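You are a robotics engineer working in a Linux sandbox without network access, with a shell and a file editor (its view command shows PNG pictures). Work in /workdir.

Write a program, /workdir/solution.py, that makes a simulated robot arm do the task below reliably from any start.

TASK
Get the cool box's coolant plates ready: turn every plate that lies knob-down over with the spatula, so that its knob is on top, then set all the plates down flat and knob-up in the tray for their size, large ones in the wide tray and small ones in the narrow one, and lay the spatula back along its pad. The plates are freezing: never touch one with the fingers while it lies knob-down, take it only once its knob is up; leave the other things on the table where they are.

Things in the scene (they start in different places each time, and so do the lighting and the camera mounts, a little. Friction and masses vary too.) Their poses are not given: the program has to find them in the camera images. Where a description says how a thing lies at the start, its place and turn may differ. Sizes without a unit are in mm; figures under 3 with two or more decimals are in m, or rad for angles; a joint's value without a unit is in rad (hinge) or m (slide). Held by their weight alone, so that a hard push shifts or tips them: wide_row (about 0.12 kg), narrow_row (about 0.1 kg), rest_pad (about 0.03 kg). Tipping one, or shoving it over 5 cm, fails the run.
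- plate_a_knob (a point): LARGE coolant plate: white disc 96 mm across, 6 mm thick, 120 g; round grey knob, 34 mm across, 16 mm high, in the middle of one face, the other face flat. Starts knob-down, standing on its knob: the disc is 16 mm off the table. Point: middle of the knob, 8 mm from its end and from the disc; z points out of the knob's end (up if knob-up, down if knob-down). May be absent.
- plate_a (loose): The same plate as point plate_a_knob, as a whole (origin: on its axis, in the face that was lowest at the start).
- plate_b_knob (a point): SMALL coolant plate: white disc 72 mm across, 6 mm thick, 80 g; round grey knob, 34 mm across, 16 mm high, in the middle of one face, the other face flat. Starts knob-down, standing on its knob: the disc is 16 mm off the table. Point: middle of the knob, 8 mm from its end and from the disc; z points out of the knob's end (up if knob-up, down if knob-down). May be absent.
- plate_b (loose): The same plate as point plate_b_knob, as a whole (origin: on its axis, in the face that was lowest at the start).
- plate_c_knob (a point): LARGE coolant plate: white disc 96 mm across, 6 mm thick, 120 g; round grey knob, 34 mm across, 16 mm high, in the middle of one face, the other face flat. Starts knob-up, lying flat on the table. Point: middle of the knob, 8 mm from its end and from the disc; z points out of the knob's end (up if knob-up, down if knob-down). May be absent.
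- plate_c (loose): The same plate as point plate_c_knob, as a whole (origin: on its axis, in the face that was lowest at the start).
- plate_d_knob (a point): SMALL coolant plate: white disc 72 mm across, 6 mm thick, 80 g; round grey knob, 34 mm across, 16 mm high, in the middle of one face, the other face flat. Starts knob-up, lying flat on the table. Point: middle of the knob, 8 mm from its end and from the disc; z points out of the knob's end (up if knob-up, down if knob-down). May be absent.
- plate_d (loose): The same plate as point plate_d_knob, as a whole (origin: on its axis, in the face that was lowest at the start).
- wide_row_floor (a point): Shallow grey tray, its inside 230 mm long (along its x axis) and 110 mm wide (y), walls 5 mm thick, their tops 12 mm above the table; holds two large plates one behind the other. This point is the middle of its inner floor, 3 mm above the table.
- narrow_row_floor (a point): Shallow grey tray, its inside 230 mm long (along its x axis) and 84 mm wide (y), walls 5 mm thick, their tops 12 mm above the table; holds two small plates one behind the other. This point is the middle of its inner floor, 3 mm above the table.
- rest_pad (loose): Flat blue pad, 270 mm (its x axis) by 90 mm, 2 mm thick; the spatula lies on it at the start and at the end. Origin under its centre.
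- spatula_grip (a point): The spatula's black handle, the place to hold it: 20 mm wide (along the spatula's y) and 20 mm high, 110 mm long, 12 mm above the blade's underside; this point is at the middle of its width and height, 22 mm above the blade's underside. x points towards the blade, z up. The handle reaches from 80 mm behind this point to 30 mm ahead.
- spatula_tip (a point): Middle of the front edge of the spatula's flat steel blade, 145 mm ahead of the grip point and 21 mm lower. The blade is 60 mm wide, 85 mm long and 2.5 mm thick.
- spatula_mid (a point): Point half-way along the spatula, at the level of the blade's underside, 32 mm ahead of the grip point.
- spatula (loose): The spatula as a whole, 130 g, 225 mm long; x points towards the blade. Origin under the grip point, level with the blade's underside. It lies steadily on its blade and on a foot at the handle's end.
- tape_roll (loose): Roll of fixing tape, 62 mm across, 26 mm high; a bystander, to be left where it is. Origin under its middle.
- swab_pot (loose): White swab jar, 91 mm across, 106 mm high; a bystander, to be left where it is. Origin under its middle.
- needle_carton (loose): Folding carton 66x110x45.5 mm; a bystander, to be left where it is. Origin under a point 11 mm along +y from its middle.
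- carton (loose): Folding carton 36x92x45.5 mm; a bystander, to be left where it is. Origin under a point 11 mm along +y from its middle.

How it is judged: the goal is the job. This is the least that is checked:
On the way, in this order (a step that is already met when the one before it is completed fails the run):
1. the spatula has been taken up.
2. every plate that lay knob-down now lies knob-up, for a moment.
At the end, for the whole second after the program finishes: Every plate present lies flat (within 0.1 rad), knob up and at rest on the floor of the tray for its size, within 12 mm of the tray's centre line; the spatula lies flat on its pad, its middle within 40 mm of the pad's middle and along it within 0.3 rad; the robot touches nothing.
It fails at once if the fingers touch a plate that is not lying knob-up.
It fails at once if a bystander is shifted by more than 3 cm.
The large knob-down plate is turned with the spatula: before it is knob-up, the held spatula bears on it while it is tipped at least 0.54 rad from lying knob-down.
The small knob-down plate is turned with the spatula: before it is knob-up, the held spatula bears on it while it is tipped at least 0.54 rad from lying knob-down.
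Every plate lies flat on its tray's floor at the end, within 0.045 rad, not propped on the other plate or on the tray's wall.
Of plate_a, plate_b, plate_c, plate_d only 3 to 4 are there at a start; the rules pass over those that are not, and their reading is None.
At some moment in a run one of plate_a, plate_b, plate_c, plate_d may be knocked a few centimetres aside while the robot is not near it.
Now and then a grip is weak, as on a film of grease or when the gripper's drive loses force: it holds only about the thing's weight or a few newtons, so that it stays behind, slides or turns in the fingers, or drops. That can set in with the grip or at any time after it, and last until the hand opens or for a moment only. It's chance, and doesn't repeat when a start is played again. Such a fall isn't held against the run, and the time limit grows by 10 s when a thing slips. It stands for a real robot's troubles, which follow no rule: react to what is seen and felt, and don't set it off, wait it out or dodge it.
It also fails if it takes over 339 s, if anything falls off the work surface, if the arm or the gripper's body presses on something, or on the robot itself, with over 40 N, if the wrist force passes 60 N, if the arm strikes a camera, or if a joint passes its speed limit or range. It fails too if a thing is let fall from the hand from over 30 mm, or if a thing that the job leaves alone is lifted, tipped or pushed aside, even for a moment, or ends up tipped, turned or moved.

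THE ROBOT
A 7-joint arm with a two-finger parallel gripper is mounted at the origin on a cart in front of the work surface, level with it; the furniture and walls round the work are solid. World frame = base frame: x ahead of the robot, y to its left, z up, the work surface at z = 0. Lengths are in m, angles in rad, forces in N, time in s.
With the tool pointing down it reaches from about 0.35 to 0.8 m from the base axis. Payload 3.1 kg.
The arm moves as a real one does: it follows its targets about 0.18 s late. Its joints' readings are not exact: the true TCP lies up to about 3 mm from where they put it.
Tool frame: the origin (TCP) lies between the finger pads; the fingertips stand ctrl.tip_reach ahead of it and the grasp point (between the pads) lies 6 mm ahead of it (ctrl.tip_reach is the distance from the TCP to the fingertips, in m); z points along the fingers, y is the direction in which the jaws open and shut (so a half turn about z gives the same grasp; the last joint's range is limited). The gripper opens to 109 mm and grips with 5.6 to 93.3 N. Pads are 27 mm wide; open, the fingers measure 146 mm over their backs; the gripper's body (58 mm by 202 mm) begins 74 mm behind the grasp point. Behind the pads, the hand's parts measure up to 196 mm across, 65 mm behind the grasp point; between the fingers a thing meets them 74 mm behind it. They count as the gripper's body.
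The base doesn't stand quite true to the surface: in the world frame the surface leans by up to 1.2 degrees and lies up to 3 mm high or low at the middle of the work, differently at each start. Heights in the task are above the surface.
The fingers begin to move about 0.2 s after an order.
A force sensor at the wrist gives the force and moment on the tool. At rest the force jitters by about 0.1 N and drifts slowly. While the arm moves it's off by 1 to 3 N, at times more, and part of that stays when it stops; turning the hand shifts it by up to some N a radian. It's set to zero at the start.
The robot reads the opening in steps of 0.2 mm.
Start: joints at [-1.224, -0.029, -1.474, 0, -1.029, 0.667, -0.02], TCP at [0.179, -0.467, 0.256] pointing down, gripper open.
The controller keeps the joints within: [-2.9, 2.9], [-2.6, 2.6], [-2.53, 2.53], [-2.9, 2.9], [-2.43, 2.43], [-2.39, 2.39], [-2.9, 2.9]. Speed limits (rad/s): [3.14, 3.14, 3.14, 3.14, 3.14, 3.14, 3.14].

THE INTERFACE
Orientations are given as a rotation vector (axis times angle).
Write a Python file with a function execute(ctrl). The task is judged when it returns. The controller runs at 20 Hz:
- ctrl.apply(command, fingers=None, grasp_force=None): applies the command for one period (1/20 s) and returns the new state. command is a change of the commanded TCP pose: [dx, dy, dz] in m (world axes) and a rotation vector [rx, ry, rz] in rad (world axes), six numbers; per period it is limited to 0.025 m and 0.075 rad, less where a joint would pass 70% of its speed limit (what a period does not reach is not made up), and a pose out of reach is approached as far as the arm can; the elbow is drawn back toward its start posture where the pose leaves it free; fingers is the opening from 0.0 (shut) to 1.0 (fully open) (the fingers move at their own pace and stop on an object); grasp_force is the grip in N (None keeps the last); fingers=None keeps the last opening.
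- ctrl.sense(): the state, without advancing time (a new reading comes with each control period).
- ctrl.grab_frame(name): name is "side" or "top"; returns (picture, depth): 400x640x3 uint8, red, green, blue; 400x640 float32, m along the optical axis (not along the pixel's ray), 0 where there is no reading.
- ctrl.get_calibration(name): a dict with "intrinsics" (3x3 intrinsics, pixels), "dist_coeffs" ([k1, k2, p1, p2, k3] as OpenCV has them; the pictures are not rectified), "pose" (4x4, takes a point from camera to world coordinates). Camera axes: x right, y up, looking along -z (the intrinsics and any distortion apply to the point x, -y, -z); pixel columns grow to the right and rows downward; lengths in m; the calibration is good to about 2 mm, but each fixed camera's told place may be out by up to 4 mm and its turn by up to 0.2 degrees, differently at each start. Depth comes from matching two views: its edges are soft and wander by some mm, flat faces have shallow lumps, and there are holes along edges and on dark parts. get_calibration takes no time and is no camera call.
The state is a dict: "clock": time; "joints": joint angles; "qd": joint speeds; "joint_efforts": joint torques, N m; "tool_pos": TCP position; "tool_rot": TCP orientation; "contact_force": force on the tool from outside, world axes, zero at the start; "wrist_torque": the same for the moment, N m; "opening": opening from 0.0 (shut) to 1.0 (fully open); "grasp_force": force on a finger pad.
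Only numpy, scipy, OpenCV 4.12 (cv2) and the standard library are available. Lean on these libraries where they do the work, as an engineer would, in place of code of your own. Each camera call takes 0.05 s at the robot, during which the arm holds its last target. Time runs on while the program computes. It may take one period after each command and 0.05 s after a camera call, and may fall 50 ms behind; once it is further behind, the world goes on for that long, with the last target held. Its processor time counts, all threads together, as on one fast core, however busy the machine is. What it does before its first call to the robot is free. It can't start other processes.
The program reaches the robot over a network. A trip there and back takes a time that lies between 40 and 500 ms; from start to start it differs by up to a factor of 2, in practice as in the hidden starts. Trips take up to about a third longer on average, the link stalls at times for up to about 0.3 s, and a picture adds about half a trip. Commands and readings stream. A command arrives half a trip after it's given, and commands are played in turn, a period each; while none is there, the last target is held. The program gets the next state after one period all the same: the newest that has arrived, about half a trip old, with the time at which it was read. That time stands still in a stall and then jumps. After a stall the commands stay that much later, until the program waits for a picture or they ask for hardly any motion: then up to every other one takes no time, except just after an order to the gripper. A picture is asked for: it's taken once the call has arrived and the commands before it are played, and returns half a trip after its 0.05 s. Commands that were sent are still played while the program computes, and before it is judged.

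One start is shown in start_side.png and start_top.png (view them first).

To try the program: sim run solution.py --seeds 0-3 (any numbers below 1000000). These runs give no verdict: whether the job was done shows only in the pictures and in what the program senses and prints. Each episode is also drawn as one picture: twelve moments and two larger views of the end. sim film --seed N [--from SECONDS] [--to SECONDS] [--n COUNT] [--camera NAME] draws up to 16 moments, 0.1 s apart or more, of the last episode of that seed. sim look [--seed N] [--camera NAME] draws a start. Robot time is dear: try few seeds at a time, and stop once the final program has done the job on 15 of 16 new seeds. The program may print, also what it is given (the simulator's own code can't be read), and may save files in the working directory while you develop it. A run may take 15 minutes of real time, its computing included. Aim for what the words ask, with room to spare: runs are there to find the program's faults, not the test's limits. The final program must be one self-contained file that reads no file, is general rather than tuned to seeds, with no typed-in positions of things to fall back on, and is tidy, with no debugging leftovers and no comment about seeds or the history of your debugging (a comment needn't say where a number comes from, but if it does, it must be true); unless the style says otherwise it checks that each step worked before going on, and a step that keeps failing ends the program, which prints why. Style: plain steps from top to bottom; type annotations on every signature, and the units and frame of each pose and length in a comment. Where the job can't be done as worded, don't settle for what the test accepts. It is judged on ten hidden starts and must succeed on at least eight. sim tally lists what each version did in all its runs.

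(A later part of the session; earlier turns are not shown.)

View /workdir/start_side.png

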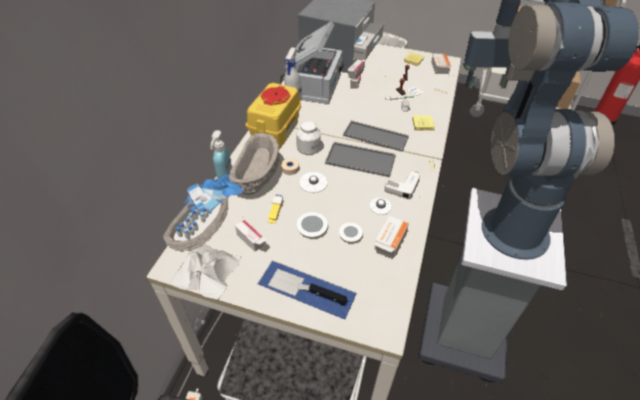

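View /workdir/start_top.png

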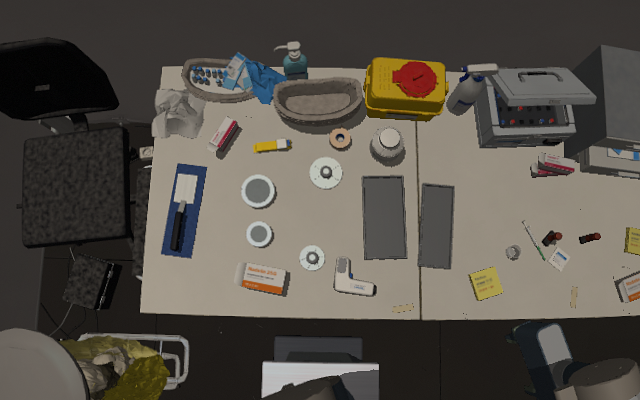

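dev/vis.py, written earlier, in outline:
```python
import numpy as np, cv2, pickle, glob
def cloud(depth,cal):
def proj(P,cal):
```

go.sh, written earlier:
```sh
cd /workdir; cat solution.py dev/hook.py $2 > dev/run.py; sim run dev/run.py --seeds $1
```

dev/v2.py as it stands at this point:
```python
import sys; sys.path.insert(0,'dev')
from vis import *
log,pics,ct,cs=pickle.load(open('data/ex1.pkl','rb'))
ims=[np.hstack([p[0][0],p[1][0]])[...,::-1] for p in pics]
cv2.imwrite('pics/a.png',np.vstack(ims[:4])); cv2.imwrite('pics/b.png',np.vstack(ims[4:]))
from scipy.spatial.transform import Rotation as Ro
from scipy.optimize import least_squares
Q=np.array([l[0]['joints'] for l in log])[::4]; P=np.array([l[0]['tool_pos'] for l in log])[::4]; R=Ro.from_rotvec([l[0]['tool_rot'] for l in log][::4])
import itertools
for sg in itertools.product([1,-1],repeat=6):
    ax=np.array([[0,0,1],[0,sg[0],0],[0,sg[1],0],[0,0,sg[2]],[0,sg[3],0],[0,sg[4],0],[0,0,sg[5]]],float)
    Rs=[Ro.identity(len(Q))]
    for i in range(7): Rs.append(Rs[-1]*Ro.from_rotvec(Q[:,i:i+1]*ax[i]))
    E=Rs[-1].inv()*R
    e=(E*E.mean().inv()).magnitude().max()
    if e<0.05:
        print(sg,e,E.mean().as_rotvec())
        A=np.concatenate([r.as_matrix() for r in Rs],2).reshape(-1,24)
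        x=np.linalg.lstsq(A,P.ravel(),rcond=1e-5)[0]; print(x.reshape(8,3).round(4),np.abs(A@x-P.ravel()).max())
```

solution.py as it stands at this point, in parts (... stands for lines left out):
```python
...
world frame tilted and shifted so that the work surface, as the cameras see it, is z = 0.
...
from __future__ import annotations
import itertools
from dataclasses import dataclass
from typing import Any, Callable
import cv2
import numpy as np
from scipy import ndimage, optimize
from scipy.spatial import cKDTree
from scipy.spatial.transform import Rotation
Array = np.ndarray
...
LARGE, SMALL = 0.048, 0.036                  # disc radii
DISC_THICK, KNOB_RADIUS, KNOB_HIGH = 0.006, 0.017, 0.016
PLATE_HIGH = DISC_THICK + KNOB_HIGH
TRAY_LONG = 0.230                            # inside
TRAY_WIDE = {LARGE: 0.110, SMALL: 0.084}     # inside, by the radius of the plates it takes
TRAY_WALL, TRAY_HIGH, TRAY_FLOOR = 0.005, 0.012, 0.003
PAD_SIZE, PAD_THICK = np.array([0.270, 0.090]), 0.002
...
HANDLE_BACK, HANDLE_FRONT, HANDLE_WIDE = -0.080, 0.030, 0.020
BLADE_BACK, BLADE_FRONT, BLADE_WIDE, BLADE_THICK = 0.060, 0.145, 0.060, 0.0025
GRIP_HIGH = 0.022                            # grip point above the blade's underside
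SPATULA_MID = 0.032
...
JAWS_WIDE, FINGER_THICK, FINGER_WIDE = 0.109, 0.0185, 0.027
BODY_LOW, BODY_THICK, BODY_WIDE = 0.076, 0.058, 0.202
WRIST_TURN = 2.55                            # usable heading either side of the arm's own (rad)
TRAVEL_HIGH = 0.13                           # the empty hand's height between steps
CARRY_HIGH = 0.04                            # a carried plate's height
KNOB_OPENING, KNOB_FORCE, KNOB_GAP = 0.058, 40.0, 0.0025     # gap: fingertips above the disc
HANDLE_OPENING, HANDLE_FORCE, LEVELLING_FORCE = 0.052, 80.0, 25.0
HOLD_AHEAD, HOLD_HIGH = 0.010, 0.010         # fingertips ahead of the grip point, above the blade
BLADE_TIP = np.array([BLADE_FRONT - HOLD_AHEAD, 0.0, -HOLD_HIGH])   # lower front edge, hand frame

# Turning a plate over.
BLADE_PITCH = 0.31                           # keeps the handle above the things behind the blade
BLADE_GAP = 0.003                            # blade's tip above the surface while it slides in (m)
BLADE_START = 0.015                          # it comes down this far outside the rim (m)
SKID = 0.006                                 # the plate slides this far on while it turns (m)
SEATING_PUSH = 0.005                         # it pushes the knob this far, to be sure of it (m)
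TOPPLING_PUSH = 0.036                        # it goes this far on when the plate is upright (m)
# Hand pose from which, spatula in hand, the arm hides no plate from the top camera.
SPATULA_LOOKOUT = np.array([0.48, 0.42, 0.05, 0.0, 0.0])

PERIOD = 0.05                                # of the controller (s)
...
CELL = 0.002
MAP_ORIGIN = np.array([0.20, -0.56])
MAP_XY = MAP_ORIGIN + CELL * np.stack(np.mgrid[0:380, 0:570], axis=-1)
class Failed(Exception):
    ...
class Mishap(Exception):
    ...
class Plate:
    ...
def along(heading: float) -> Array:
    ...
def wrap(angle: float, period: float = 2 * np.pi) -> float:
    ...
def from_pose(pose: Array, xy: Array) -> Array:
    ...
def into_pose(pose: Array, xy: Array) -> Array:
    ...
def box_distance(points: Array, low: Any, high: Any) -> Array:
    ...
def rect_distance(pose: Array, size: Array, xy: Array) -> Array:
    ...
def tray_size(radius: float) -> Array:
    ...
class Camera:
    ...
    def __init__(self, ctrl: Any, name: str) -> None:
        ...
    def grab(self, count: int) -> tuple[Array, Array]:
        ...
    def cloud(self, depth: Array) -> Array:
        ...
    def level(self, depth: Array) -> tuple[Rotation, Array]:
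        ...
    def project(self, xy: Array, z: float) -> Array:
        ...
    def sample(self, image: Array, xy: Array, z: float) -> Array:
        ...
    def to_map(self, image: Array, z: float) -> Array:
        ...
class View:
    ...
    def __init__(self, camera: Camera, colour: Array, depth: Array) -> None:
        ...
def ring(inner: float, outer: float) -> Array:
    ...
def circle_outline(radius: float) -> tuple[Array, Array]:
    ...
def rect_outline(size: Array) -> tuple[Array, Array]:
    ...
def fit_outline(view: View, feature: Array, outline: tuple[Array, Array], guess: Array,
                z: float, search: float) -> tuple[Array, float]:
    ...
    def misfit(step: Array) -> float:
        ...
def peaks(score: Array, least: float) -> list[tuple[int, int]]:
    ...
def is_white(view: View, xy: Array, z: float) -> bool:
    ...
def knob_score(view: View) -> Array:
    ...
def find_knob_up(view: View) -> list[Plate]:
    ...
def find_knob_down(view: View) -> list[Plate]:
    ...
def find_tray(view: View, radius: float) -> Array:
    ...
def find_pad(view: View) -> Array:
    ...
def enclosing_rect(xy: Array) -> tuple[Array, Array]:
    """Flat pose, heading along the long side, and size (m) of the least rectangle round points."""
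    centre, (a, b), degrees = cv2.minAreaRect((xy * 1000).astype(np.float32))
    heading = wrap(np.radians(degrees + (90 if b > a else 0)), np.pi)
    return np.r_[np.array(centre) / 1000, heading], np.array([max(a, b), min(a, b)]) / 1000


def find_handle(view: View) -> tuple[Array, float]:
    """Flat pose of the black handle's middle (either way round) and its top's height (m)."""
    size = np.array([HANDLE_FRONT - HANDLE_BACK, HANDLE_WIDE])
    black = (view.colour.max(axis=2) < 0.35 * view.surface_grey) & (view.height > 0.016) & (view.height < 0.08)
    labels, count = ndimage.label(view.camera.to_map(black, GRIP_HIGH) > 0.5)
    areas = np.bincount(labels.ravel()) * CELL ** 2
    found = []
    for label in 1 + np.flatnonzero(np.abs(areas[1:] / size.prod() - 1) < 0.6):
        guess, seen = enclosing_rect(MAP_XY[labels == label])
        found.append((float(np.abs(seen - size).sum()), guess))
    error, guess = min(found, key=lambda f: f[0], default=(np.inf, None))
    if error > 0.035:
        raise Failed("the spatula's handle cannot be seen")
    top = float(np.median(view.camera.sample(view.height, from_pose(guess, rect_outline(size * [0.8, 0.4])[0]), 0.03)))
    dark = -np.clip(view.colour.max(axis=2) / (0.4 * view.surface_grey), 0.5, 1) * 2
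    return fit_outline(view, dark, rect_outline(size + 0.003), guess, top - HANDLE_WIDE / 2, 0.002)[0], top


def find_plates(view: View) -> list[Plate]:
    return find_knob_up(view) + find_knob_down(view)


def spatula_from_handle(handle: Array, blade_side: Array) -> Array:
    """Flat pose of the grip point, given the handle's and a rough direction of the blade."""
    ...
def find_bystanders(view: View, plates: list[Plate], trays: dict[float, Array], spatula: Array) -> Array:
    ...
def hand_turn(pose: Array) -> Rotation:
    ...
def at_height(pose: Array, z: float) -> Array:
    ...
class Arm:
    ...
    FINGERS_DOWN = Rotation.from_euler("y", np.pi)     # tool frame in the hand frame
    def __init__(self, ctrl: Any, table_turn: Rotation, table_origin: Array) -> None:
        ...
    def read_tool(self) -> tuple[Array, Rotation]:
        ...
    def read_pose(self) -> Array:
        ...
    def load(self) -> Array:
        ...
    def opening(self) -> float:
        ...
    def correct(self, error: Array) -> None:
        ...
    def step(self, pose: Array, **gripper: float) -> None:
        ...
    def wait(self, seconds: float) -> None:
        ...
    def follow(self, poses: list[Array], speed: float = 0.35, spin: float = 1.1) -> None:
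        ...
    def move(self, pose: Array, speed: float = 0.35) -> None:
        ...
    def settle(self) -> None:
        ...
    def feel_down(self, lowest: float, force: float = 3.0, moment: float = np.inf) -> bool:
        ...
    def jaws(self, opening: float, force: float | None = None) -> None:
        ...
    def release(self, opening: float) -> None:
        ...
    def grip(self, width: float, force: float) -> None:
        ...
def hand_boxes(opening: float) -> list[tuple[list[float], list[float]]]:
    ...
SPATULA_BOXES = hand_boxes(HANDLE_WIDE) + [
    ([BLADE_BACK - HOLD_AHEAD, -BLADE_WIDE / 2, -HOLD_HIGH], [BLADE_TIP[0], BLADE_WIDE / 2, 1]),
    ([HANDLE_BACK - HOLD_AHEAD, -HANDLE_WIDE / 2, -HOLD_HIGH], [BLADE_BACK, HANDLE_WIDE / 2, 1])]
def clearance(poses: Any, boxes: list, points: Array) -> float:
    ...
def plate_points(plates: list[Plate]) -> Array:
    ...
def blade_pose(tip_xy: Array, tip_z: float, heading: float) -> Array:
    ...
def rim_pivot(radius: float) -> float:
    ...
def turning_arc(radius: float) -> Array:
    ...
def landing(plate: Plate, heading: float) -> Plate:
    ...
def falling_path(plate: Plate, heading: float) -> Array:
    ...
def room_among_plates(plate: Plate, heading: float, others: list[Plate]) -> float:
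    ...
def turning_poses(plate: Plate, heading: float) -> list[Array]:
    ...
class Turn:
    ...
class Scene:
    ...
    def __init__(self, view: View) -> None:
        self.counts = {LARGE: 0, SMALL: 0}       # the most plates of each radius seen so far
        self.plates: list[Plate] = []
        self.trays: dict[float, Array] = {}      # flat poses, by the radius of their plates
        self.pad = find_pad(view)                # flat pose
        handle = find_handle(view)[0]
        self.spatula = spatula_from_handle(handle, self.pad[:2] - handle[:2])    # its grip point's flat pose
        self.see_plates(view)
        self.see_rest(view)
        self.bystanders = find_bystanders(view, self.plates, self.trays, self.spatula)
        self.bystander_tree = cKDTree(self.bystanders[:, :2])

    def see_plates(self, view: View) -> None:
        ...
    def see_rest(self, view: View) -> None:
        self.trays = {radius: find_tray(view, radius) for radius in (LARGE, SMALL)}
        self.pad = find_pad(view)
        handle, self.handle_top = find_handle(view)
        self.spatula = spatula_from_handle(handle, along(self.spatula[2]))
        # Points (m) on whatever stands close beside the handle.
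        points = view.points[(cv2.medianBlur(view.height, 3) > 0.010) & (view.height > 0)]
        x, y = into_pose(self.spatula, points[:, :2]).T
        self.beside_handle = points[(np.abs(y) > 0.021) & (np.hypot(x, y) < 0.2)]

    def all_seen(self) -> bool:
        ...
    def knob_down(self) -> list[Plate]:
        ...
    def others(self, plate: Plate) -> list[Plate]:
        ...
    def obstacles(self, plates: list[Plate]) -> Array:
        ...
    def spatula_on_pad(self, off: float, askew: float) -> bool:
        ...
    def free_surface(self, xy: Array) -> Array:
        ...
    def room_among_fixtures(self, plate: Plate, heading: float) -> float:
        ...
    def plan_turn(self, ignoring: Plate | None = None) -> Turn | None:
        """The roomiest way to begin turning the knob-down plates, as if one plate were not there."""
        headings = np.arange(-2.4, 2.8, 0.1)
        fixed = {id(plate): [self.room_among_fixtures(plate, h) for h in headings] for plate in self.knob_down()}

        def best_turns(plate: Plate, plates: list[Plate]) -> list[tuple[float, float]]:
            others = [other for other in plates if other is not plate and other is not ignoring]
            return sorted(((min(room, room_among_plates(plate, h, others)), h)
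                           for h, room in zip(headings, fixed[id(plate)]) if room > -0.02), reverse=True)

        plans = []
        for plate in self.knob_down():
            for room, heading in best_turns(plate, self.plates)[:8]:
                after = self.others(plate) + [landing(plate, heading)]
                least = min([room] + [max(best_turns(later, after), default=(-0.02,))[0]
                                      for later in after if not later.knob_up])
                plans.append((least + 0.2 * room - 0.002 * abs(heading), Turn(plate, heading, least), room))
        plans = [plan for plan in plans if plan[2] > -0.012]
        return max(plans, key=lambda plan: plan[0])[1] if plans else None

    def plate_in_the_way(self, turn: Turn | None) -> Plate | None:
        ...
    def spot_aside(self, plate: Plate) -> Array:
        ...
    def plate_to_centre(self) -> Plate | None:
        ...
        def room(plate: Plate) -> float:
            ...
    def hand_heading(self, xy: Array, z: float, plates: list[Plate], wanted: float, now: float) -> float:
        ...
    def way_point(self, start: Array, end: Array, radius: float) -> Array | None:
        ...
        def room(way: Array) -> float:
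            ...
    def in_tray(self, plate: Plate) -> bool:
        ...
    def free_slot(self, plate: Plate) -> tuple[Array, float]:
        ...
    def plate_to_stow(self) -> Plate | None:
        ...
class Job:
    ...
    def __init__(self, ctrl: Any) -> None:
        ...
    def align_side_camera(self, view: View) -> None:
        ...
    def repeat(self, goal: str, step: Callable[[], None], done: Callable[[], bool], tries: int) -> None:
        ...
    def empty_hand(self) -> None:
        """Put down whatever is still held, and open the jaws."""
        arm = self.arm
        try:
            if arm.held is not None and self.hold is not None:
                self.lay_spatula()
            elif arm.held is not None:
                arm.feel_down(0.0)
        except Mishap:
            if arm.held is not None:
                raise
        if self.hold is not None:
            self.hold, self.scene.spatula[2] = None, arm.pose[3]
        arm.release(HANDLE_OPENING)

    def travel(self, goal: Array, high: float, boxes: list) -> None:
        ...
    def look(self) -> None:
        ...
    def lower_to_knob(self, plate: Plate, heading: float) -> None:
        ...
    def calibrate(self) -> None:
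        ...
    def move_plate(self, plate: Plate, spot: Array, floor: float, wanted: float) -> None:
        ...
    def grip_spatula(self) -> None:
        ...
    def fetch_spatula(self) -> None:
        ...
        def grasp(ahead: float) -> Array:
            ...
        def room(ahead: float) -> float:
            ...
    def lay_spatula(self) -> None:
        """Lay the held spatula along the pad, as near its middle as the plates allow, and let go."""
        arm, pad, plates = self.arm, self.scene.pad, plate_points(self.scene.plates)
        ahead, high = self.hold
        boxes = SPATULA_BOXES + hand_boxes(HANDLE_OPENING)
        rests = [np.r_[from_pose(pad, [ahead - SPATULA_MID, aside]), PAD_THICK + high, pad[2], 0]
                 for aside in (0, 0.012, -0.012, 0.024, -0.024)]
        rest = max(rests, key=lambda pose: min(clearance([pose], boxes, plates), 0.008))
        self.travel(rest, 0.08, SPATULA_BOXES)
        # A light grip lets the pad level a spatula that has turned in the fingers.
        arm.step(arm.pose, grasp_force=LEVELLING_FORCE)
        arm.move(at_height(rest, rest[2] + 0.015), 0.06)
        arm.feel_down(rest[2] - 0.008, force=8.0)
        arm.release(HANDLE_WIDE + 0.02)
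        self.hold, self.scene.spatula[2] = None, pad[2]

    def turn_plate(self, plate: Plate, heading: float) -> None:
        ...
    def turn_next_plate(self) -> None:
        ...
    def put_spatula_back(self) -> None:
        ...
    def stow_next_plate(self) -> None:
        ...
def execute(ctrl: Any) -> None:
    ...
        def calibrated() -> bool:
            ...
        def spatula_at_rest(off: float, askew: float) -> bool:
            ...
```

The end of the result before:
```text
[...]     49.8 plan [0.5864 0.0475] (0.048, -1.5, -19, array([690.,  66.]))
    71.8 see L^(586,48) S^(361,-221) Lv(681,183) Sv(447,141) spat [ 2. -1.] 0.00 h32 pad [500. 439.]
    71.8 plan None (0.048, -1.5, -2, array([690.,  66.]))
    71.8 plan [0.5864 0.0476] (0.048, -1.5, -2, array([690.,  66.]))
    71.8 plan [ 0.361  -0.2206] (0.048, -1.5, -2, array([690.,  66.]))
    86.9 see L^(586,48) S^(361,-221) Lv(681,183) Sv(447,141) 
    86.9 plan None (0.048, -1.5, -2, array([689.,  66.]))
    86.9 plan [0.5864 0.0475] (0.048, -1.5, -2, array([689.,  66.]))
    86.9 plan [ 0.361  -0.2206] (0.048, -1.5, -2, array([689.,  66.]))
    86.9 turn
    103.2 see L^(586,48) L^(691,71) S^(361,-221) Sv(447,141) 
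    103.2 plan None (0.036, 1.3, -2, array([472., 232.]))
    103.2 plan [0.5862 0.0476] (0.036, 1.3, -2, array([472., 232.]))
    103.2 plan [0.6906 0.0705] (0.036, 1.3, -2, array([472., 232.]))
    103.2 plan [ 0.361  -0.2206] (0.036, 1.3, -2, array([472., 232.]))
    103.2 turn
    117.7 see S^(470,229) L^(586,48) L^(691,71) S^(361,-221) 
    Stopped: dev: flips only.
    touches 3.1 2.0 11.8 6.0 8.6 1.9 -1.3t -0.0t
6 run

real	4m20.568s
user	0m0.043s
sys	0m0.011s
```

```bash
cd /workdir; sed -i 's/^SKID = 0.006 /SKID = 0.002 /' solution.py; cat > dev/off.py <<'E'
import sys,time,glob,pickle; sys.path[:0]=['dev','.']
from vis import files
from solution import *
np.set_printoptions(suppress=True,linewidth=200,legacy='1.25',precision=4)
class C:
    def __init__(s,cal): s.cal=cal
    def get_calibration(s,n): return s.cal[n]
def views(f):
    d=pickle.load(open(f,'rb'))
    if 'frames' in d:
        cam=Camera(C(d['cal']),'top'); fr=[x for x in d['frames'] if x[0]=='top']; cam.level(fr[0][2])
        for x in fr: yield x[3],View(cam,x[1].astype(np.float32),x[2])
    else:
        c=C({'top':d['top_cal']}); it=iter(d['top']); c.grab_frame=lambda n: next(it); cam=Camera(c,'top'); col,dep=cam.grab(4); cam.level(dep); yield 0,View(cam,col,dep)
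E
cat > dev/t3.py <<'E'
from off import *
t,v=next(views('data/r_500_439.pkl'))
black = (v.colour.max(axis=2) < 0.35 * v.surface_grey) & (v.height > 0.016) & (v.height < 0.08)
a=v.camera.to_map(v.colour,GRIP_HIGH)[...,::-1]; b=v.camera.to_map(black,GRIP_HIGH)
cv2.imwrite('pics/a.png',cv2.resize(np.hstack([a,np.dstack([b*255]*3)])[::-1,::-1].astype(np.uint8),None,fx=1.6,fy=1.6))
E
python3 dev/t3.py
cat > dev/mc.py <<'E'
from off import *
import copy
from multiprocessing import Pool
def one(k):
    rng=np.random.default_rng(k); sc=Scene(next(views(files[k%12]))[1])
    for i in range(100):
        p=sc.knob_down()[rng.integers(len(sc.knob_down()))]; xy=p.xy+rng.uniform(.03,.06)*along(rng.uniform(0,6.3))
        if sc.free_surface(xy[None])[0]>p.radius-0.008 and all(np.linalg.norm(xy-o.xy)>o.radius+p.radius+0.005 for o in sc.others(p)): p.xy=xy; break
    out=[]
    while sc.knob_down() and len(out)<6:
        T=sc.plan_turn(); b=sc.plate_in_the_way(T)
        if b is not None:
            try: b.xy=sc.spot_aside(b); out.append('aside'); continue
            except Failed: out.append('NOSPOT'); break
        if T is None: out.append(('NONE',[(p.radius,p.xy) for p in sc.knob_down()])); break
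        out.append(round(T.room*1e3)); sc.plates=sc.others(T.plate)+[landing(T.plate,T.heading)]
    return k,out
with Pool(4) as P:
    for r in P.imap(one,range(72)): print(*r)
E
OMP_NUM_THREADS=1 python3 dev/mc.py | paste - - -
```

View /workdir/pics/a.png

```text
0 [30]	1 ['aside', 12, 12]	2 [12, 12]
3 [12]	4 [25, 25]	5 [16, 16]
6 [9, 9]	7 ['aside', 20, 20]	8 ['aside', 1, 1]
9 [24, 36]	10 [-2, 38]	11 ['aside', 9, 9]
12 [5]	13 ['aside', 11, 11]	14 [12, 12]
15 ['aside', 16]	16 [15, 15]	17 [15, 15]
18 [1, 0]	19 ['aside', 19, 19]	20 ['aside', 0, 0]
21 [24, 24]	22 [12, 12]	23 [9, 9]
24 [33]	25 [11, 19]	26 ['aside', 21, 21]
27 [31]	28 [31, 38]	29 [13, 16]
30 [-12, -12]	31 [11, 11]	32 ['aside', 1, 1]
33 [25, 25]	34 [11, 11]	35 [9, 9]
36 [32]	37 [-9, 'aside', 15]	38 [12, 12]
39 [24]	40 [28, 38]	41 [-4, -4]
42 [1, 0]	43 [18, 20]	44 ['aside', 1, 1]
45 [21, 25]	46 [9, 9]	47 [0, 0]
48 [29]	49 ['aside', 14, 14]	50 [20, 20]
51 [27]	52 [17, 17]	53 [16, 28]
54 [1, 0]	55 [5, 5]	56 [7, 7]
57 [24, 24]	58 [14, 14]	59 [10, 10]
60 [9]	61 ['aside', 14, 14]	62 [12, 12]
63 ['aside', 8]	64 [38, 38]	65 [20, 20]
66 [1, 0]	67 [18, 18]	68 ['aside', 1, 1]
69 [12, 12]	70 [12, 12]	71 [-2, -2]
```

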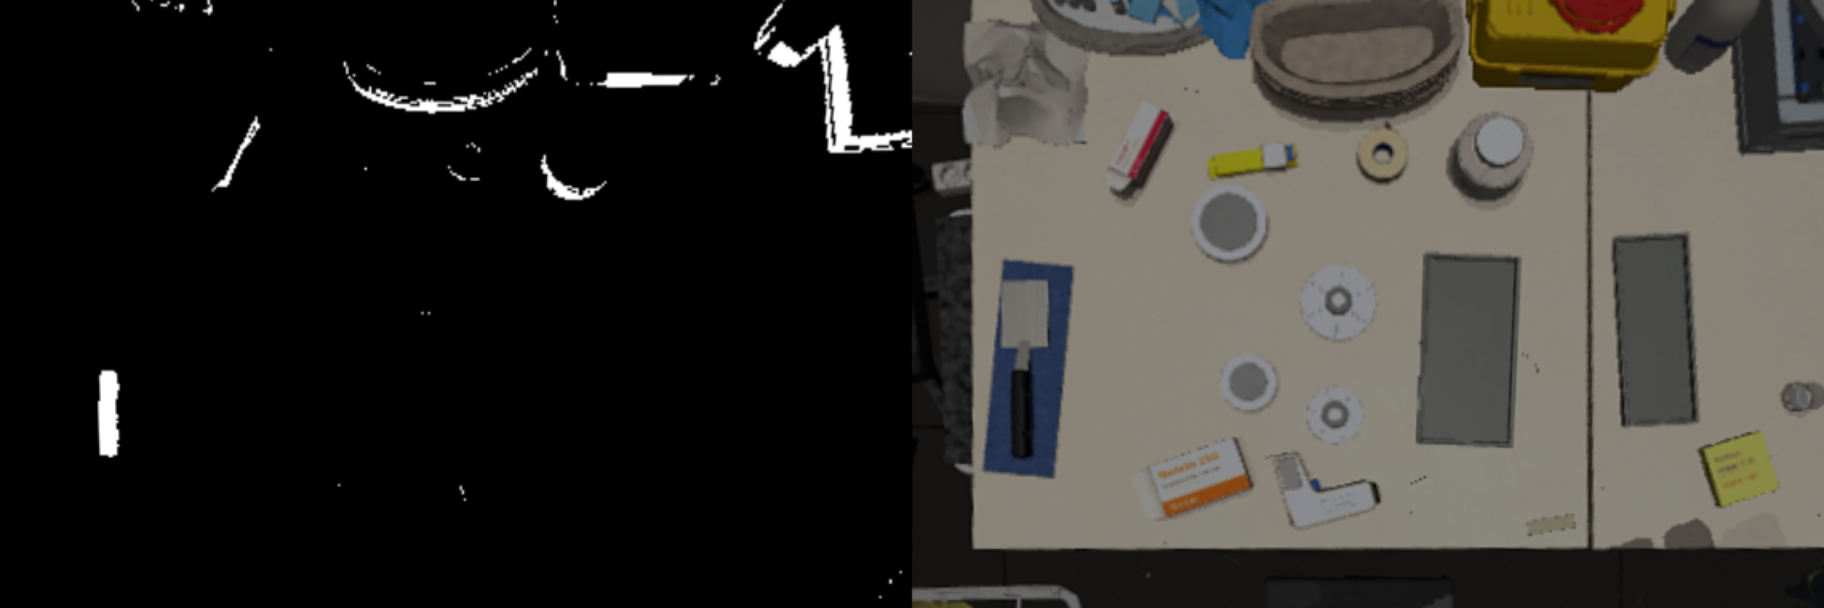

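```bash
cd /workdir; python3 - <<'E'
s=open('solution.py').read()
a=s.index("def find_handle("); b=s.index("def find_plates(")
s=s[:a]+'''def find_handle(view: View, near: Array) -> tuple[Array, float]:
    """Flat pose of the black handle's middle (either way round) and its top's height (m).

    Of several black, free-standing bars of about its size, one near the given point (m) wins.
    """
    size = np.array([HANDLE_FRONT - HANDLE_BACK, HANDLE_WIDE])
    brightest = view.colour.max(axis=2) / view.surface_grey
    black = (brightest < 0.35) & (view.height > 0.012) & (view.height < 0.09)
    labels, _ = ndimage.label(view.camera.to_map(black, GRIP_HIGH) > 0.5)
    areas = np.bincount(labels.ravel()) * CELL ** 2
    spine, found = np.linspace(-0.04, 0.04, 21), []
    for label in 1 + np.flatnonzero(np.abs(areas[1:] / size.prod() - 1.2) < 0.8):
        guess, seen = enclosing_rect(MAP_XY[labels == label])
        left, top, right = (float(np.median(view.camera.sample(
            view.height, from_pose(guess, np.c_[spine, np.full(21, aside)]), 0.03))) for aside in (0.025, 0, -0.025))
        misfit = np.abs(seen - size).sum()
        if misfit < 0.04 and top > max(left, right) + 0.005:
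            found.append((misfit + 0.1 * np.linalg.norm(guess[:2] - near), guess, top))
    if not found:
        raise Failed("the spatula's handle cannot be seen")
    _, guess, top = min(found, key=lambda bar: bar[0])
    dark = -np.clip(5 * brightest, 1, 2)
    return fit_outline(view, dark, rect_outline(size + 0.003), guess, top - HANDLE_WIDE / 2, 0.002)[0], top


'''+s[b:]
s=s.replace("handle = find_handle(view)[0]","handle = find_handle(view, self.pad[:2])[0]")
s=s.replace("handle, self.handle_top = find_handle(view)","handle, self.handle_top = find_handle(view, self.spatula[:2])")
s=s.replace("self.hold, self.scene.spatula[2] = None, arm.pose[3]","self.hold, self.scene.spatula = None, arm.pose[[0, 1, 3]]")
s=s.replace("self.hold, self.scene.spatula[2] = None, pad[2]","self.hold, self.scene.spatula = None, rest[[0, 1, 3]]")
s=s.replace("if plan[2] > -0.012]","if plan[2] > -0.016]")
open('solution.py','w').write(s)
E
cat > dev/inject.py <<'E'

_ex2=execute
class Faulty:
    def __init__(s,c): s.c=c; s.tip_reach=c.tip_reach; s.t={'spat':0,'plate':0}; s.rng=None; s.until=0; s.n=0; s.weak=False
    def __getattr__(s,n): return getattr(s.c,n)
    def apply(s,cmd,fingers=None,grasp_force=None):
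        j=G['job']; s.n+=1
        if s.rng is None:
            s.rng=np.random.default_rng(int(G['tag'].replace('_',''))+SALT); s.at={'spat':[s.rng.integers(40,260)],'plate':[s.rng.integers(40,90),s.rng.integers(110,260)]}; s.mode=s.rng.choice(MODES); print(s.at,s.mode)
        if fingers is not None: s.weak=False; s.until=0
        if j.arm.held and j.calibrated:
            k='spat' if j.hold is not None else 'plate'; s.t[k]+=1
            if s.t[k] in s.at[k]:
                LOG('INJECT',k,j.arm.pose)
                if k=='spat' and s.mode=='weak': s.weak=True
                else: s.until=s.n+8; return s.c.apply(cmd,fingers=(j.arm.held+0.004)/0.109)
        if s.n==s.until: fingers=0.0
        if s.weak: grasp_force=5.6
        return s.c.apply(cmd,fingers=fingers,grasp_force=grasp_force)
SALT=0; MODES=['drop','drop','weak']
def execute(ctrl): _ex2(Faulty(ctrl))
E
time bash dev/go.sh 8-11 dev/inject.py | grep -v -e qmax -e ' plan \['
```

```text
seed 8: ran (184.73 s, 11.24 s of it while the program computed)
  peaks (forces smoothed over 0.04 s; joint_speed as a share of its limit): {'wrist_N': 17.79, 'joint_speed': 0.44}
  printed:
    1.0 see L^(664,9) Lv(585,152) Sv(465,115) spat [-8.  3.] -0.05 h33 pad [547. 361.]
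    tag 547_361
    {'spat': [128], 'plate': [44, 124]} weak
    20.3 see L^(668,64) Lv(585,152) Sv(465,115) spat [-8.  3.] -0.05 h32 pad [547. 361.]
    While trying to match the camera to the arm: the plate is not where the jaws left it.
    22.4 see L^(668,64) Lv(585,152) Sv(465,115) spat [-8.  3.] -0.05 h33 pad [547. 361.]
    40.0 see L^(667,65) Lv(585,152) Sv(465,115) spat [-8.  3.] -0.05 h33 pad [547. 361.]
    40.0 cal [ 0.4086 -0.4155 -0.4138]
    40.0 plan None (0.036, 1.8, 17, array([444., 203.]))
    53.3 see L^(667,65) Lv(585,152) Sv(465,115) 
    53.3 plan None (0.036, 1.8, 17, array([444., 203.]))
    53.3 turn
    59.6 INJECT spat [ 0.5047 -0.0574  0.0564  1.8     0.31  ]
    While trying to turn the plates over: the blade does not meet the surface.
    74.7 see L^(667,65) Lv(585,152) Sv(465,115) spat [ 1. -0.] -0.01 h34 pad [547. 361.]
    74.7 plan None (0.036, 1.8, 17, array([444., 203.]))
    88.2 see L^(667,65) Lv(585,152) Sv(465,115) 
    88.2 plan None (0.036, 1.8, 17, array([444., 203.]))
    88.2 turn
    102.6 see S^(446,202) L^(667,65) Lv(585,152) 
    102.6 plan None (0.048, -2.0, 17, array([538.,  50.]))
    102.6 turn
    117.2 see S^(446,202) L^(539,52) L^(667,65) 
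    127.9 see S^(446,202) L^(539,52) L^(667,65) spat [-0. -0.] -0.00 h33 pad [547. 361.]
    139.8 INJECT plate [ 0.5366 -0.1092  0.0485 -1.5885  0.    ]
    While trying to fill the trays: the thing in the hand has slipped out.
    144.4 see S[-57.6,-0.8] L^(667,65) L^(539,52) spat [-0. -0.] -0.00 h33 pad [547. 361.]
    156.9 INJECT plate [ 0.5022 -0.2488  0.0315 -1.5199  0.    ]
    While trying to fill the trays: the thing in the hand has slipped out.
    161.2 see L^(539,52) S[-57.7,-0.6] L[-51.9,-1.6] spat [-0.  0.] -0.00 h32 pad [547. 361.]
    180.5 see L[-52.1,-1.4] S[-57.5,-0.8] L[54.6,-1.4] spat [-0.  0.] -0.00 h33 pad [547. 361.]
    182.2 see L[-52.2,-1.3] S[-57.7,-0.7] L[54.9,-1.8] spat [-0. -0.] -0.00 h33 pad [547. 361.]
    Done: 3 plates lie knob-up in their trays, the spatula on its pad.
    touches 5.7 5.6 1.8 -7.0t 11.7 1.9 -1.2t -1.5t 11.8 5.7 6.0 6.2 11.6
seed 9: ran (332.29 s, 22.49 s of it while the program computed)
  peaks (forces smoothed over 0.04 s; joint_speed as a share of its limit): {'wrist_N': 18.67, 'joint_speed': 0.43}
  printed:
    1.1 see L^(509,44) Lv(532,224) Sv(661,193) spat [7. 7.] -0.03 h33 pad [533. 350.]
    tag 533_350
    {'spat': [73], 'plate': [53, 113]} drop
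    20.4 see L^(515,47) Lv(532,224) Sv(661,193) spat [7. 7.] -0.03 h33 pad [533. 350.]
    20.4 cal [-5.9354 -3.1322 -0.323 ]
    20.4 plan None (0.036, 1.0, 13, array([710., 270.]))
    34.2 see L^(515,47) Lv(532,224) Sv(661,193) 
    34.2 plan None (0.036, 1.0, 13, array([710., 270.]))
    34.2 turn
    37.7 INJECT spat [0.5508 0.1115 0.0937 0.8226 0.255 ]
    While trying to turn the plates over: the thing in the hand has slipped out.
    42.9 see L^(477,78) Lv(532,224) Sv(661,193) spat [ 127. -257.] 1.16 h20 pad [533. 350.]
    42.9 plan None (0.036, 1.0, 14, array([710., 269.]))
    42.9 fetch
    67.5 see L^(477,78) Lv(532,224) Sv(661,193) spat [-3. -0.] 0.00 h21 pad [533. 350.]
    67.5 plan None (0.036, 1.0, 14, array([710., 270.]))
    67.5 fetch
    91.4 see L^(477,78) Lv(532,224) Sv(661,193) spat [ 0. -0.] -0.03 h21 pad [533. 350.]
    91.4 plan None (0.036, 1.0, 14, array([710., 270.]))
    91.4 fetch
    115.2 see L^(477,78) Lv(532,224) Sv(661,193) spat [-1. -1.] -0.03 h21 pad [533. 350.]
    115.2 plan None (0.036, 1.0, 14, array([710., 270.]))
    115.2 fetch
    138.9 see L^(477,78) Lv(532,224) Sv(661,193) spat [-0. -1.] -0.03 h22 pad [533. 350.]
    138.9 plan None (0.036, 1.0, 14, array([710., 270.]))
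    138.9 fetch
    162.9 see L^(477,78) Lv(532,224) Sv(661,193) spat [ 0. -1.] -0.02 h21 pad [533. 350.]
    162.9 plan None (0.036, 1.0, 14, array([710., 270.]))
    162.9 fetch
    187.1 see L^(477,78) Lv(532,224) Sv(661,193) spat [ 1. -0.] -0.01 h21 pad [533. 350.]
    187.1 plan None (0.036, 1.0, 14, array([710., 270.]))
    187.1 fetch
    211.0 see L^(477,78) Lv(532,224) Sv(661,193) spat [ 0. -1.] -0.02 h21 pad [533. 350.]
    211.0 plan None (0.036, 1.0, 14, array([710., 270.]))
    211.0 fetch
    234.6 see L^(477,78) Lv(532,224) Sv(661,193) spat [ 0. -1.] -0.02 h21 pad [533. 350.]
    234.6 plan None (0.036, 1.0, 14, array([710., 270.]))
    234.6 fetch
    258.4 see L^(477,78) Lv(532,224) Sv(661,193) spat [-1. -0.] -0.03 h20 pad [533. 350.]
    258.4 plan None (0.036, 1.0, 14, array([710., 270.]))
    258.4 fetch
    282.2 see L^(477,78) Lv(532,224) Sv(661,193) spat [-0. -0.] -0.03 h20 pad [533. 350.]
    282.2 plan None (0.036, 1.0, 14, array([710., 270.]))
    282.2 fetch
    306.2 see L^(477,78) Lv(532,224) Sv(661,193) spat [-0. -0.] -0.03 h21 pad [533. 350.]
    306.2 plan None (0.036, 1.0, 14, array([710., 270.]))
    306.2 fetch
    329.7 see L^(477,78) Lv(532,224) Sv(661,193) spat [-0. -1.] -0.04 h20 pad [533. 350.]
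    Stopped: could not turn the plates over: the thing in the hand has slipped out.
    touches 5.7 2.0 2.0! 8.0! 3.3! 8.0! 3.3! 8.0! 2.7! 8.0! 3.6! 8.0! 2.6! 8.0! 2.9! 8.0! 2.8! 8.0! 3.2! 8.0! 2.1 8.0! 2.2! 8.0! 2.8! 8.0!
seed 10: ran (73.13 s, 11.51 s of it while the program computed)
  peaks (forces smoothed over 0.04 s; joint_speed as a share of its limit): {'wrist_N': 15.07, 'joint_speed': 0.34}
  printed:
    1.1 see L^(605,-61) S^(450,25) Lv(521,175) Sv(677,109) spat [6. 3.] -0.08 h34 pad [548. 385.]
    tag 548_385
    {'spat': [146], 'plate': [51, 188]} drop
    21.0 see L^(605,-58) S^(450,25) Lv(521,175) Sv(710,103) spat [6. 3.] -0.08 h34 pad [548. 385.]
    21.0 cal [-0.1399 -2.7446 -3.1624]
    21.0 plan None (0.048, -1.3, 0, array([551.,  66.]))
    While trying to turn the plates over: the thing in the hand has slipped out.
    40.6 see S^(450,25) L^(606,-58) Lv(521,175) Sv(710,103) spat [6. 4.] -0.10 h34 pad [548. 385.]
    40.6 plan None (0.048, -1.3, 0, array([551.,  66.]))
    56.6 see S^(450,25) L^(606,-59) Lv(521,175) Sv(710,103) 
    56.6 plan None (0.048, -1.3, 0, array([551.,  66.]))
    56.6 turn
    64.9 INJECT spat [ 0.4707  0.3564  0.0491 -1.3     0.31  ]
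    While trying to turn the plates over: the thing in the hand has slipped out.
    Stopped: the pad cannot be seen whole.
    touches 2.8 0.9 0.9
seed 11: ran (197.7 s, 17.23 s of it while the program computed)
  peaks (forces smoothed over 0.04 s; joint_speed as a share of its limit): {'wrist_N': 18.46, 'joint_speed': 0.36}
  printed:
    0.9 see S^(522,51) Lv(418,110) Sv(641,185) spat [-5. -4.] 0.04 h34 pad [492. 408.]
    tag 492_408
    {'spat': [253], 'plate': [88, 221]} weak
    20.2 see S^(516,52) Lv(418,110) Sv(641,185) spat [-5. -4.] 0.04 h34 pad [492. 408.]
    20.2 cal [ 6.0671 -0.688  -5.8128]
    20.2 plan None (0.036, -1.4, -4, array([656.,  95.]))
    While trying to turn the plates over: the plate is no longer where it was seen.
    28.2 see S^(556,62) Lv(418,110) Sv(641,185) spat [-5. -4.] 0.04 h34 pad [492. 408.]
    28.2 plan None (0.036, -1.4, -4, array([656.,  95.]))
    43.3 INJECT plate [ 0.67   -0.15    0.0218 -1.0472  0.    ]
    48.0 see S^(670,-149) Lv(418,109) Sv(640,185) spat [-5. -4.] 0.04 h33 pad [492. 408.]
    48.0 plan None (0.036, -1.4, 1, array([656.,  95.]))
    61.6 see S^(669,-149) Lv(418,110) Sv(641,185) 
    61.6 plan None (0.036, -1.4, 1, array([656.,  95.]))
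    61.6 turn
    75.0 INJECT spat [ 0.4999  0.3949  0.0928 -0.1815  0.0402]
    75.6 see S^(656,98) S^(669,-149) Lv(418,110) 
    75.6 plan None (0.048, -0.1, 1, array([530.,  98.]))
    75.6 turn
    While trying to turn the plates over: the blade does not meet the surface.
    96.5 see S^(657,98) S^(670,-149) Lv(418,110) spat [ 1. -3.] 0.00 h34 pad [492. 408.]
    96.5 plan None (0.048, -0.1, 1, array([530.,  98.]))
    109.7 see S^(670,-149) S^(656,98) Lv(418,110) 
    109.7 plan None (0.048, -0.1, 1, array([530.,  98.]))
    109.7 turn
    124.2 see S^(656,98) S^(670,-149) L^(529,100) S^(751,105) 
    134.4 see S^(670,-149) L^(529,100) S^(656,98) spat [-1. -2.] 0.00 h33 pad [492. 408.]
    149.4 INJECT plate [ 0.4349 -0.1314  0.0125 -1.6295  0.    ]
    153.8 see L^(529,100) S^(656,98) S[-48.3,-0.0] spat [-1. -2.] 0.00 h34 pad [492. 408.]
    174.0 see S^(656,98) L[-53.7,1.8] S[-48.2,-0.2] spat [-1. -2.] 0.00 h34 pad [492. 408.]
    193.6 see S[50.0,1.3] L[-53.7,1.7] S[-48.3,-0.1] spat [-1. -2.] 0.01 h33 pad [492. 408.]
    195.3 see L[-53.7,1.8] S[-48.3,-0.1] S[50.2,1.2] spat [-1. -2.] 0.00 h33 pad [492. 408.]
    Done: 3 plates lie knob-up in their trays, the spatula on its pad.
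    touches 0.2 5.5 18.1 1.8 -1.5t -7.0t 11.7 1.9 -2.3t 11.7 5.5 9.2 6.1 10.8 5.8 10.4
seed 8 drawn, picture: /workdir/pics/film_28_8.png
seed 9 drawn, picture: /workdir/pics/film_28_9.png
seed 10 drawn, picture: /workdir/pics/film_28_10.png
seed 11 drawn, picture: /workdir/pics/film_28_11.png
4 run

real	6m43.962s
user	0m0.037s
sys	0m0.013s
```

```bash
cd /workdir; cat > dev/t4.py <<'E'
from off import *
import solution
rows=[]
for f in sorted(glob.glob('data/r_*.pkl')):
  for t,view in views(f):
    bright=np.log(view.colour[..., 2] + 5) / 0.15; ks=knob_score(view)
    for cell in peaks(ks, 0.003):
        guess = np.r_[MAP_XY[cell], 0.0]
        top = view.camera.sample(view.height, guess[:2] + circle_outline(0.006)[0], PLATE_HIGH).mean()
        face = max(top - KNOB_HIGH, DISC_THICK)
        fits = {radius: fit_outline(view, bright, circle_outline(radius), guess, face, 0.006) for radius in (LARGE, SMALL)}
        radius = max(fits, key=lambda r: fits[r][1]); pose, contrast = fits[radius]
        spots = np.vstack([circle_outline(r)[0] for r in np.arange(0.025, radius - 0.004, 0.003)])
        heights = view.camera.sample(view.height, pose[:2] + spots, face); A=np.c_[spots, np.ones(len(spots))]
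        plane = np.linalg.lstsq(A, heights, rcond=None)[0]
        b=view.camera.sample(view.colour[..., 2], pose[:2] + spots, face); white=np.median(b)
        knob = np.median(view.camera.sample(view.colour[..., 2], pose[:2] + circle_outline(0.013)[0], face + 0.012))
        false=(np.linalg.norm(pose[:2]-[.762,.12])<.04) or pose[1]<-.45 or pose[0]>.78 or pose[0]<.33
        rows.append([false,*pose[:2],ks[cell]*1e3,contrast,contrast-min(f[1] for f in fits.values()),plane[2]*1e3,np.std(heights-A@plane)*1e3,knob/white,is_white(view,pose[:2]+spots,face),np.hypot(*plane[:2])])
R=np.array(rows,float); np.save('data/feat.npy',R)
print('x y knob contrast gap face rms knob/white white tilt')
for k in(0,1):
    r=R[R[:,0]==k]; print(k,len(r)); print(np.percentile(r[:,1:],[0,1,5,50,95,99,100],axis=0).round(2))
r=R[R[:,0]==0]; print(r[(r[:,4]<.35)|(r[:,3]<8)|(r[:,5]<.15)].round(3))
r=R[R[:,0]==1]; print(r[(r[:,4]>.17)].round(3))
E
python3 dev/t4.py
```

```text
x y knob contrast gap face rms knob/white white tilt
0 186
[[ 0.34 -0.32  3.01  0.04  0.02  1.71  1.1   0.2   0.    0.  ]
 [ 0.36 -0.32  3.05  0.05  0.06  3.97  1.11  0.27  0.    0.  ]
 [ 0.37 -0.22  3.65  0.08  0.1   4.39  1.22  0.32  0.    0.01]
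 [ 0.52  0.05 14.28  0.65  0.42  5.81  1.56  0.59  1.    0.03]
 [ 0.67  0.37 16.09  0.98  0.71  9.49  4.81  0.73  1.    0.16]
 [ 0.69  0.37 16.48  1.    0.83 10.06 10.39  0.87  1.    0.35]
 [ 0.77  0.37 16.85  1.    0.92 25.95 11.04  1.04  1.    0.52]]
1 157
[[   0.22   -0.58    3.01   -0.01    0.   -475.34    3.11    0.6     0.      0.05]
 [   0.22   -0.58    3.2    -0.01    0.   -375.67    3.75    0.61    0.      0.05]
 [   0.42   -0.57    5.11    0.      0.      1.37    3.91    0.72    1.      0.08]
 [   0.75    0.11    7.15    0.1     0.04    2.78    5.07    1.      1.      0.13]
 [   0.77    0.13   11.94    0.2     0.15    5.37    8.      1.15    1.      0.34]
 [   0.78    0.14   45.88    0.26    0.21    7.34  253.87    1.16    1.     21.69]
 [   0.78    0.14   54.13    0.37    0.26   15.44  292.37    1.28    1.     22.83]]
[[ 0.     0.363  0.109  3.062  0.131  0.094  9.456 10.659  0.835  1.     0.307]
 [ 0.     0.363  0.109  3.115  0.127  0.088  9.751 11.041  0.835  1.     0.304]
 [ 0.     0.366  0.11   4.317  0.197  0.084  8.027  9.103  0.837  1.     0.341]
 [ 0.     0.366  0.11   3.14   0.195  0.101  8.088  9.427  0.835  1.     0.334]
 [ 0.     0.366  0.11   3.186  0.197  0.096  8.037  9.431  0.835  1.     0.345]
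 [ 0.     0.363  0.109  4.153  0.136  0.067  9.945 10.341  0.841  1.     0.315]
 [ 0.     0.427  0.004 16.444  0.329  0.321  6.726  1.111  0.616  1.     0.017]
 [ 0.     0.427  0.004 14.636  0.349  0.339  6.548  1.267  0.615  1.     0.035]
 [ 0.     0.427  0.004 14.204  0.331  0.196  7.021  1.436  0.617  1.     0.048]
 [ 0.     0.427  0.004 14.708  0.338  0.319  6.8    1.418  0.616  1.     0.015]
 [ 0.     0.427  0.004 14.947  0.333  0.195  7.034  1.336  0.615  1.     0.02 ]
 [ 0.     0.523  0.002 16.1    0.319  0.314  5.418  1.399  0.726  1.     0.011]
 [ 0.     0.523  0.002 15.894  0.316  0.308  5.464  1.583  0.727  1.     0.01 ]
 [ 0.     0.523  0.002 16.671  0.315  0.308  5.46   1.507  0.73   1.     0.022]
 [ 0.     0.523  0.002 16.846  0.314  0.307  4.879  1.569  0.73   1.     0.04 ]
 [ 0.     0.64  -0.037 14.656  0.365  0.148  4.986  1.656  0.707  1.     0.01 ]
 [ 0.     0.523  0.002 16.368  0.318  0.287  5.36   1.562  0.732  1.     0.044]
 [ 0.     0.64  -0.037 13.996  0.363  0.149  5.011  1.629  0.707  1.     0.023]
 [ 0.     0.768  0.181  3.038  0.039  0.028  1.708  3.882  0.202  1.     0.085]
 [ 0.     0.44   0.369  4.208  0.068  0.111  4.387  4.848  0.27   0.     0.129]
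 [ 0.     0.439  0.369  4.693  0.066  0.097  4.653  4.343  0.286  0.     0.171]
 [ 0.     0.439  0.369  4.394  0.057  0.102  4.771  4.443  0.301  0.     0.16 ]
 [ 0.     0.44   0.369  3.635  0.1    0.117  4.951  4.495  0.299  0.     0.149]
 [ 0.     0.44   0.369  4.408  0.056  0.101  4.394  4.421  0.279  0.     0.117]
 [ 0.     0.44   0.369  3.724  0.089  0.101  4.676  4.636  0.321  0.     0.15 ]
 [ 0.     0.441  0.366  4.226  0.052  0.108  4.391  4.481  0.328  0.     0.137]
 [ 0.     0.442  0.365  5.473  0.047  0.113  5.141  4.767  0.338  0.     0.14 ]
 [ 0.     0.44   0.369  3.674  0.049  0.085  5.126  4.377  0.294  0.     0.162]
 [ 0.     0.44   0.369  3.444  0.053  0.095  4.871  4.83   0.294  0.     0.155]
 [ 0.     0.44   0.369  3.648  0.095  0.127  4.258  4.302  0.269  0.     0.144]
 [ 0.     0.342 -0.094  3.009  0.075  0.016  9.502  9.627  1.008  1.     0.394]
 [ 0.     0.365 -0.04   3.047  0.311  0.265 25.951  8.704  1.044  1.     0.52 ]]
[[   1.       0.224   -0.544   34.571    0.199    0.032 -291.606  205.248    1.113    0.      22.834]
 [   1.       0.751    0.105    7.361    0.216    0.112    3.947    5.6      0.597    1.       0.305]
 [   1.       0.324    0.052    3.011    0.203    0.016   15.442   13.83     1.129    1.       0.245]
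 [   1.       0.769    0.106    5.001    0.249    0.146    3.411    4.838    0.933    1.       0.235]
 [   1.       0.769    0.106    6.486    0.246    0.144    3.392    4.942    0.932    1.       0.221]
 [   1.       0.774    0.091    6.43     0.266    0.259    2.24     6.324    1.       1.       0.18 ]
 [   1.       0.463   -0.565    7.73     0.18     0.085    2.725    4.764    0.996    1.       0.152]
 [   1.       0.78     0.123    7.147    0.215    0.14     4.374    4.635    1.007    1.       0.192]
 [   1.       0.78     0.123    6.036    0.213    0.143    4.969    4.603    1.006    1.       0.205]
 [   1.       0.304    0.036    3.096    0.374    0.242    2.846   66.98     1.276    1.       1.939]
 [   1.       0.469   -0.564    5.671    0.183    0.102    3.158    5.459    0.997    1.       0.167]
 [   1.       0.471   -0.564    5.688    0.191    0.104    2.99     5.574    0.996    1.       0.132]
 [   1.       0.47    -0.564    6.752    0.182    0.1      3.393    5.69     0.995    1.       0.156]
 [   1.       0.469   -0.564    8.661    0.178    0.096    2.803    5.744    0.994    1.       0.151]]
```

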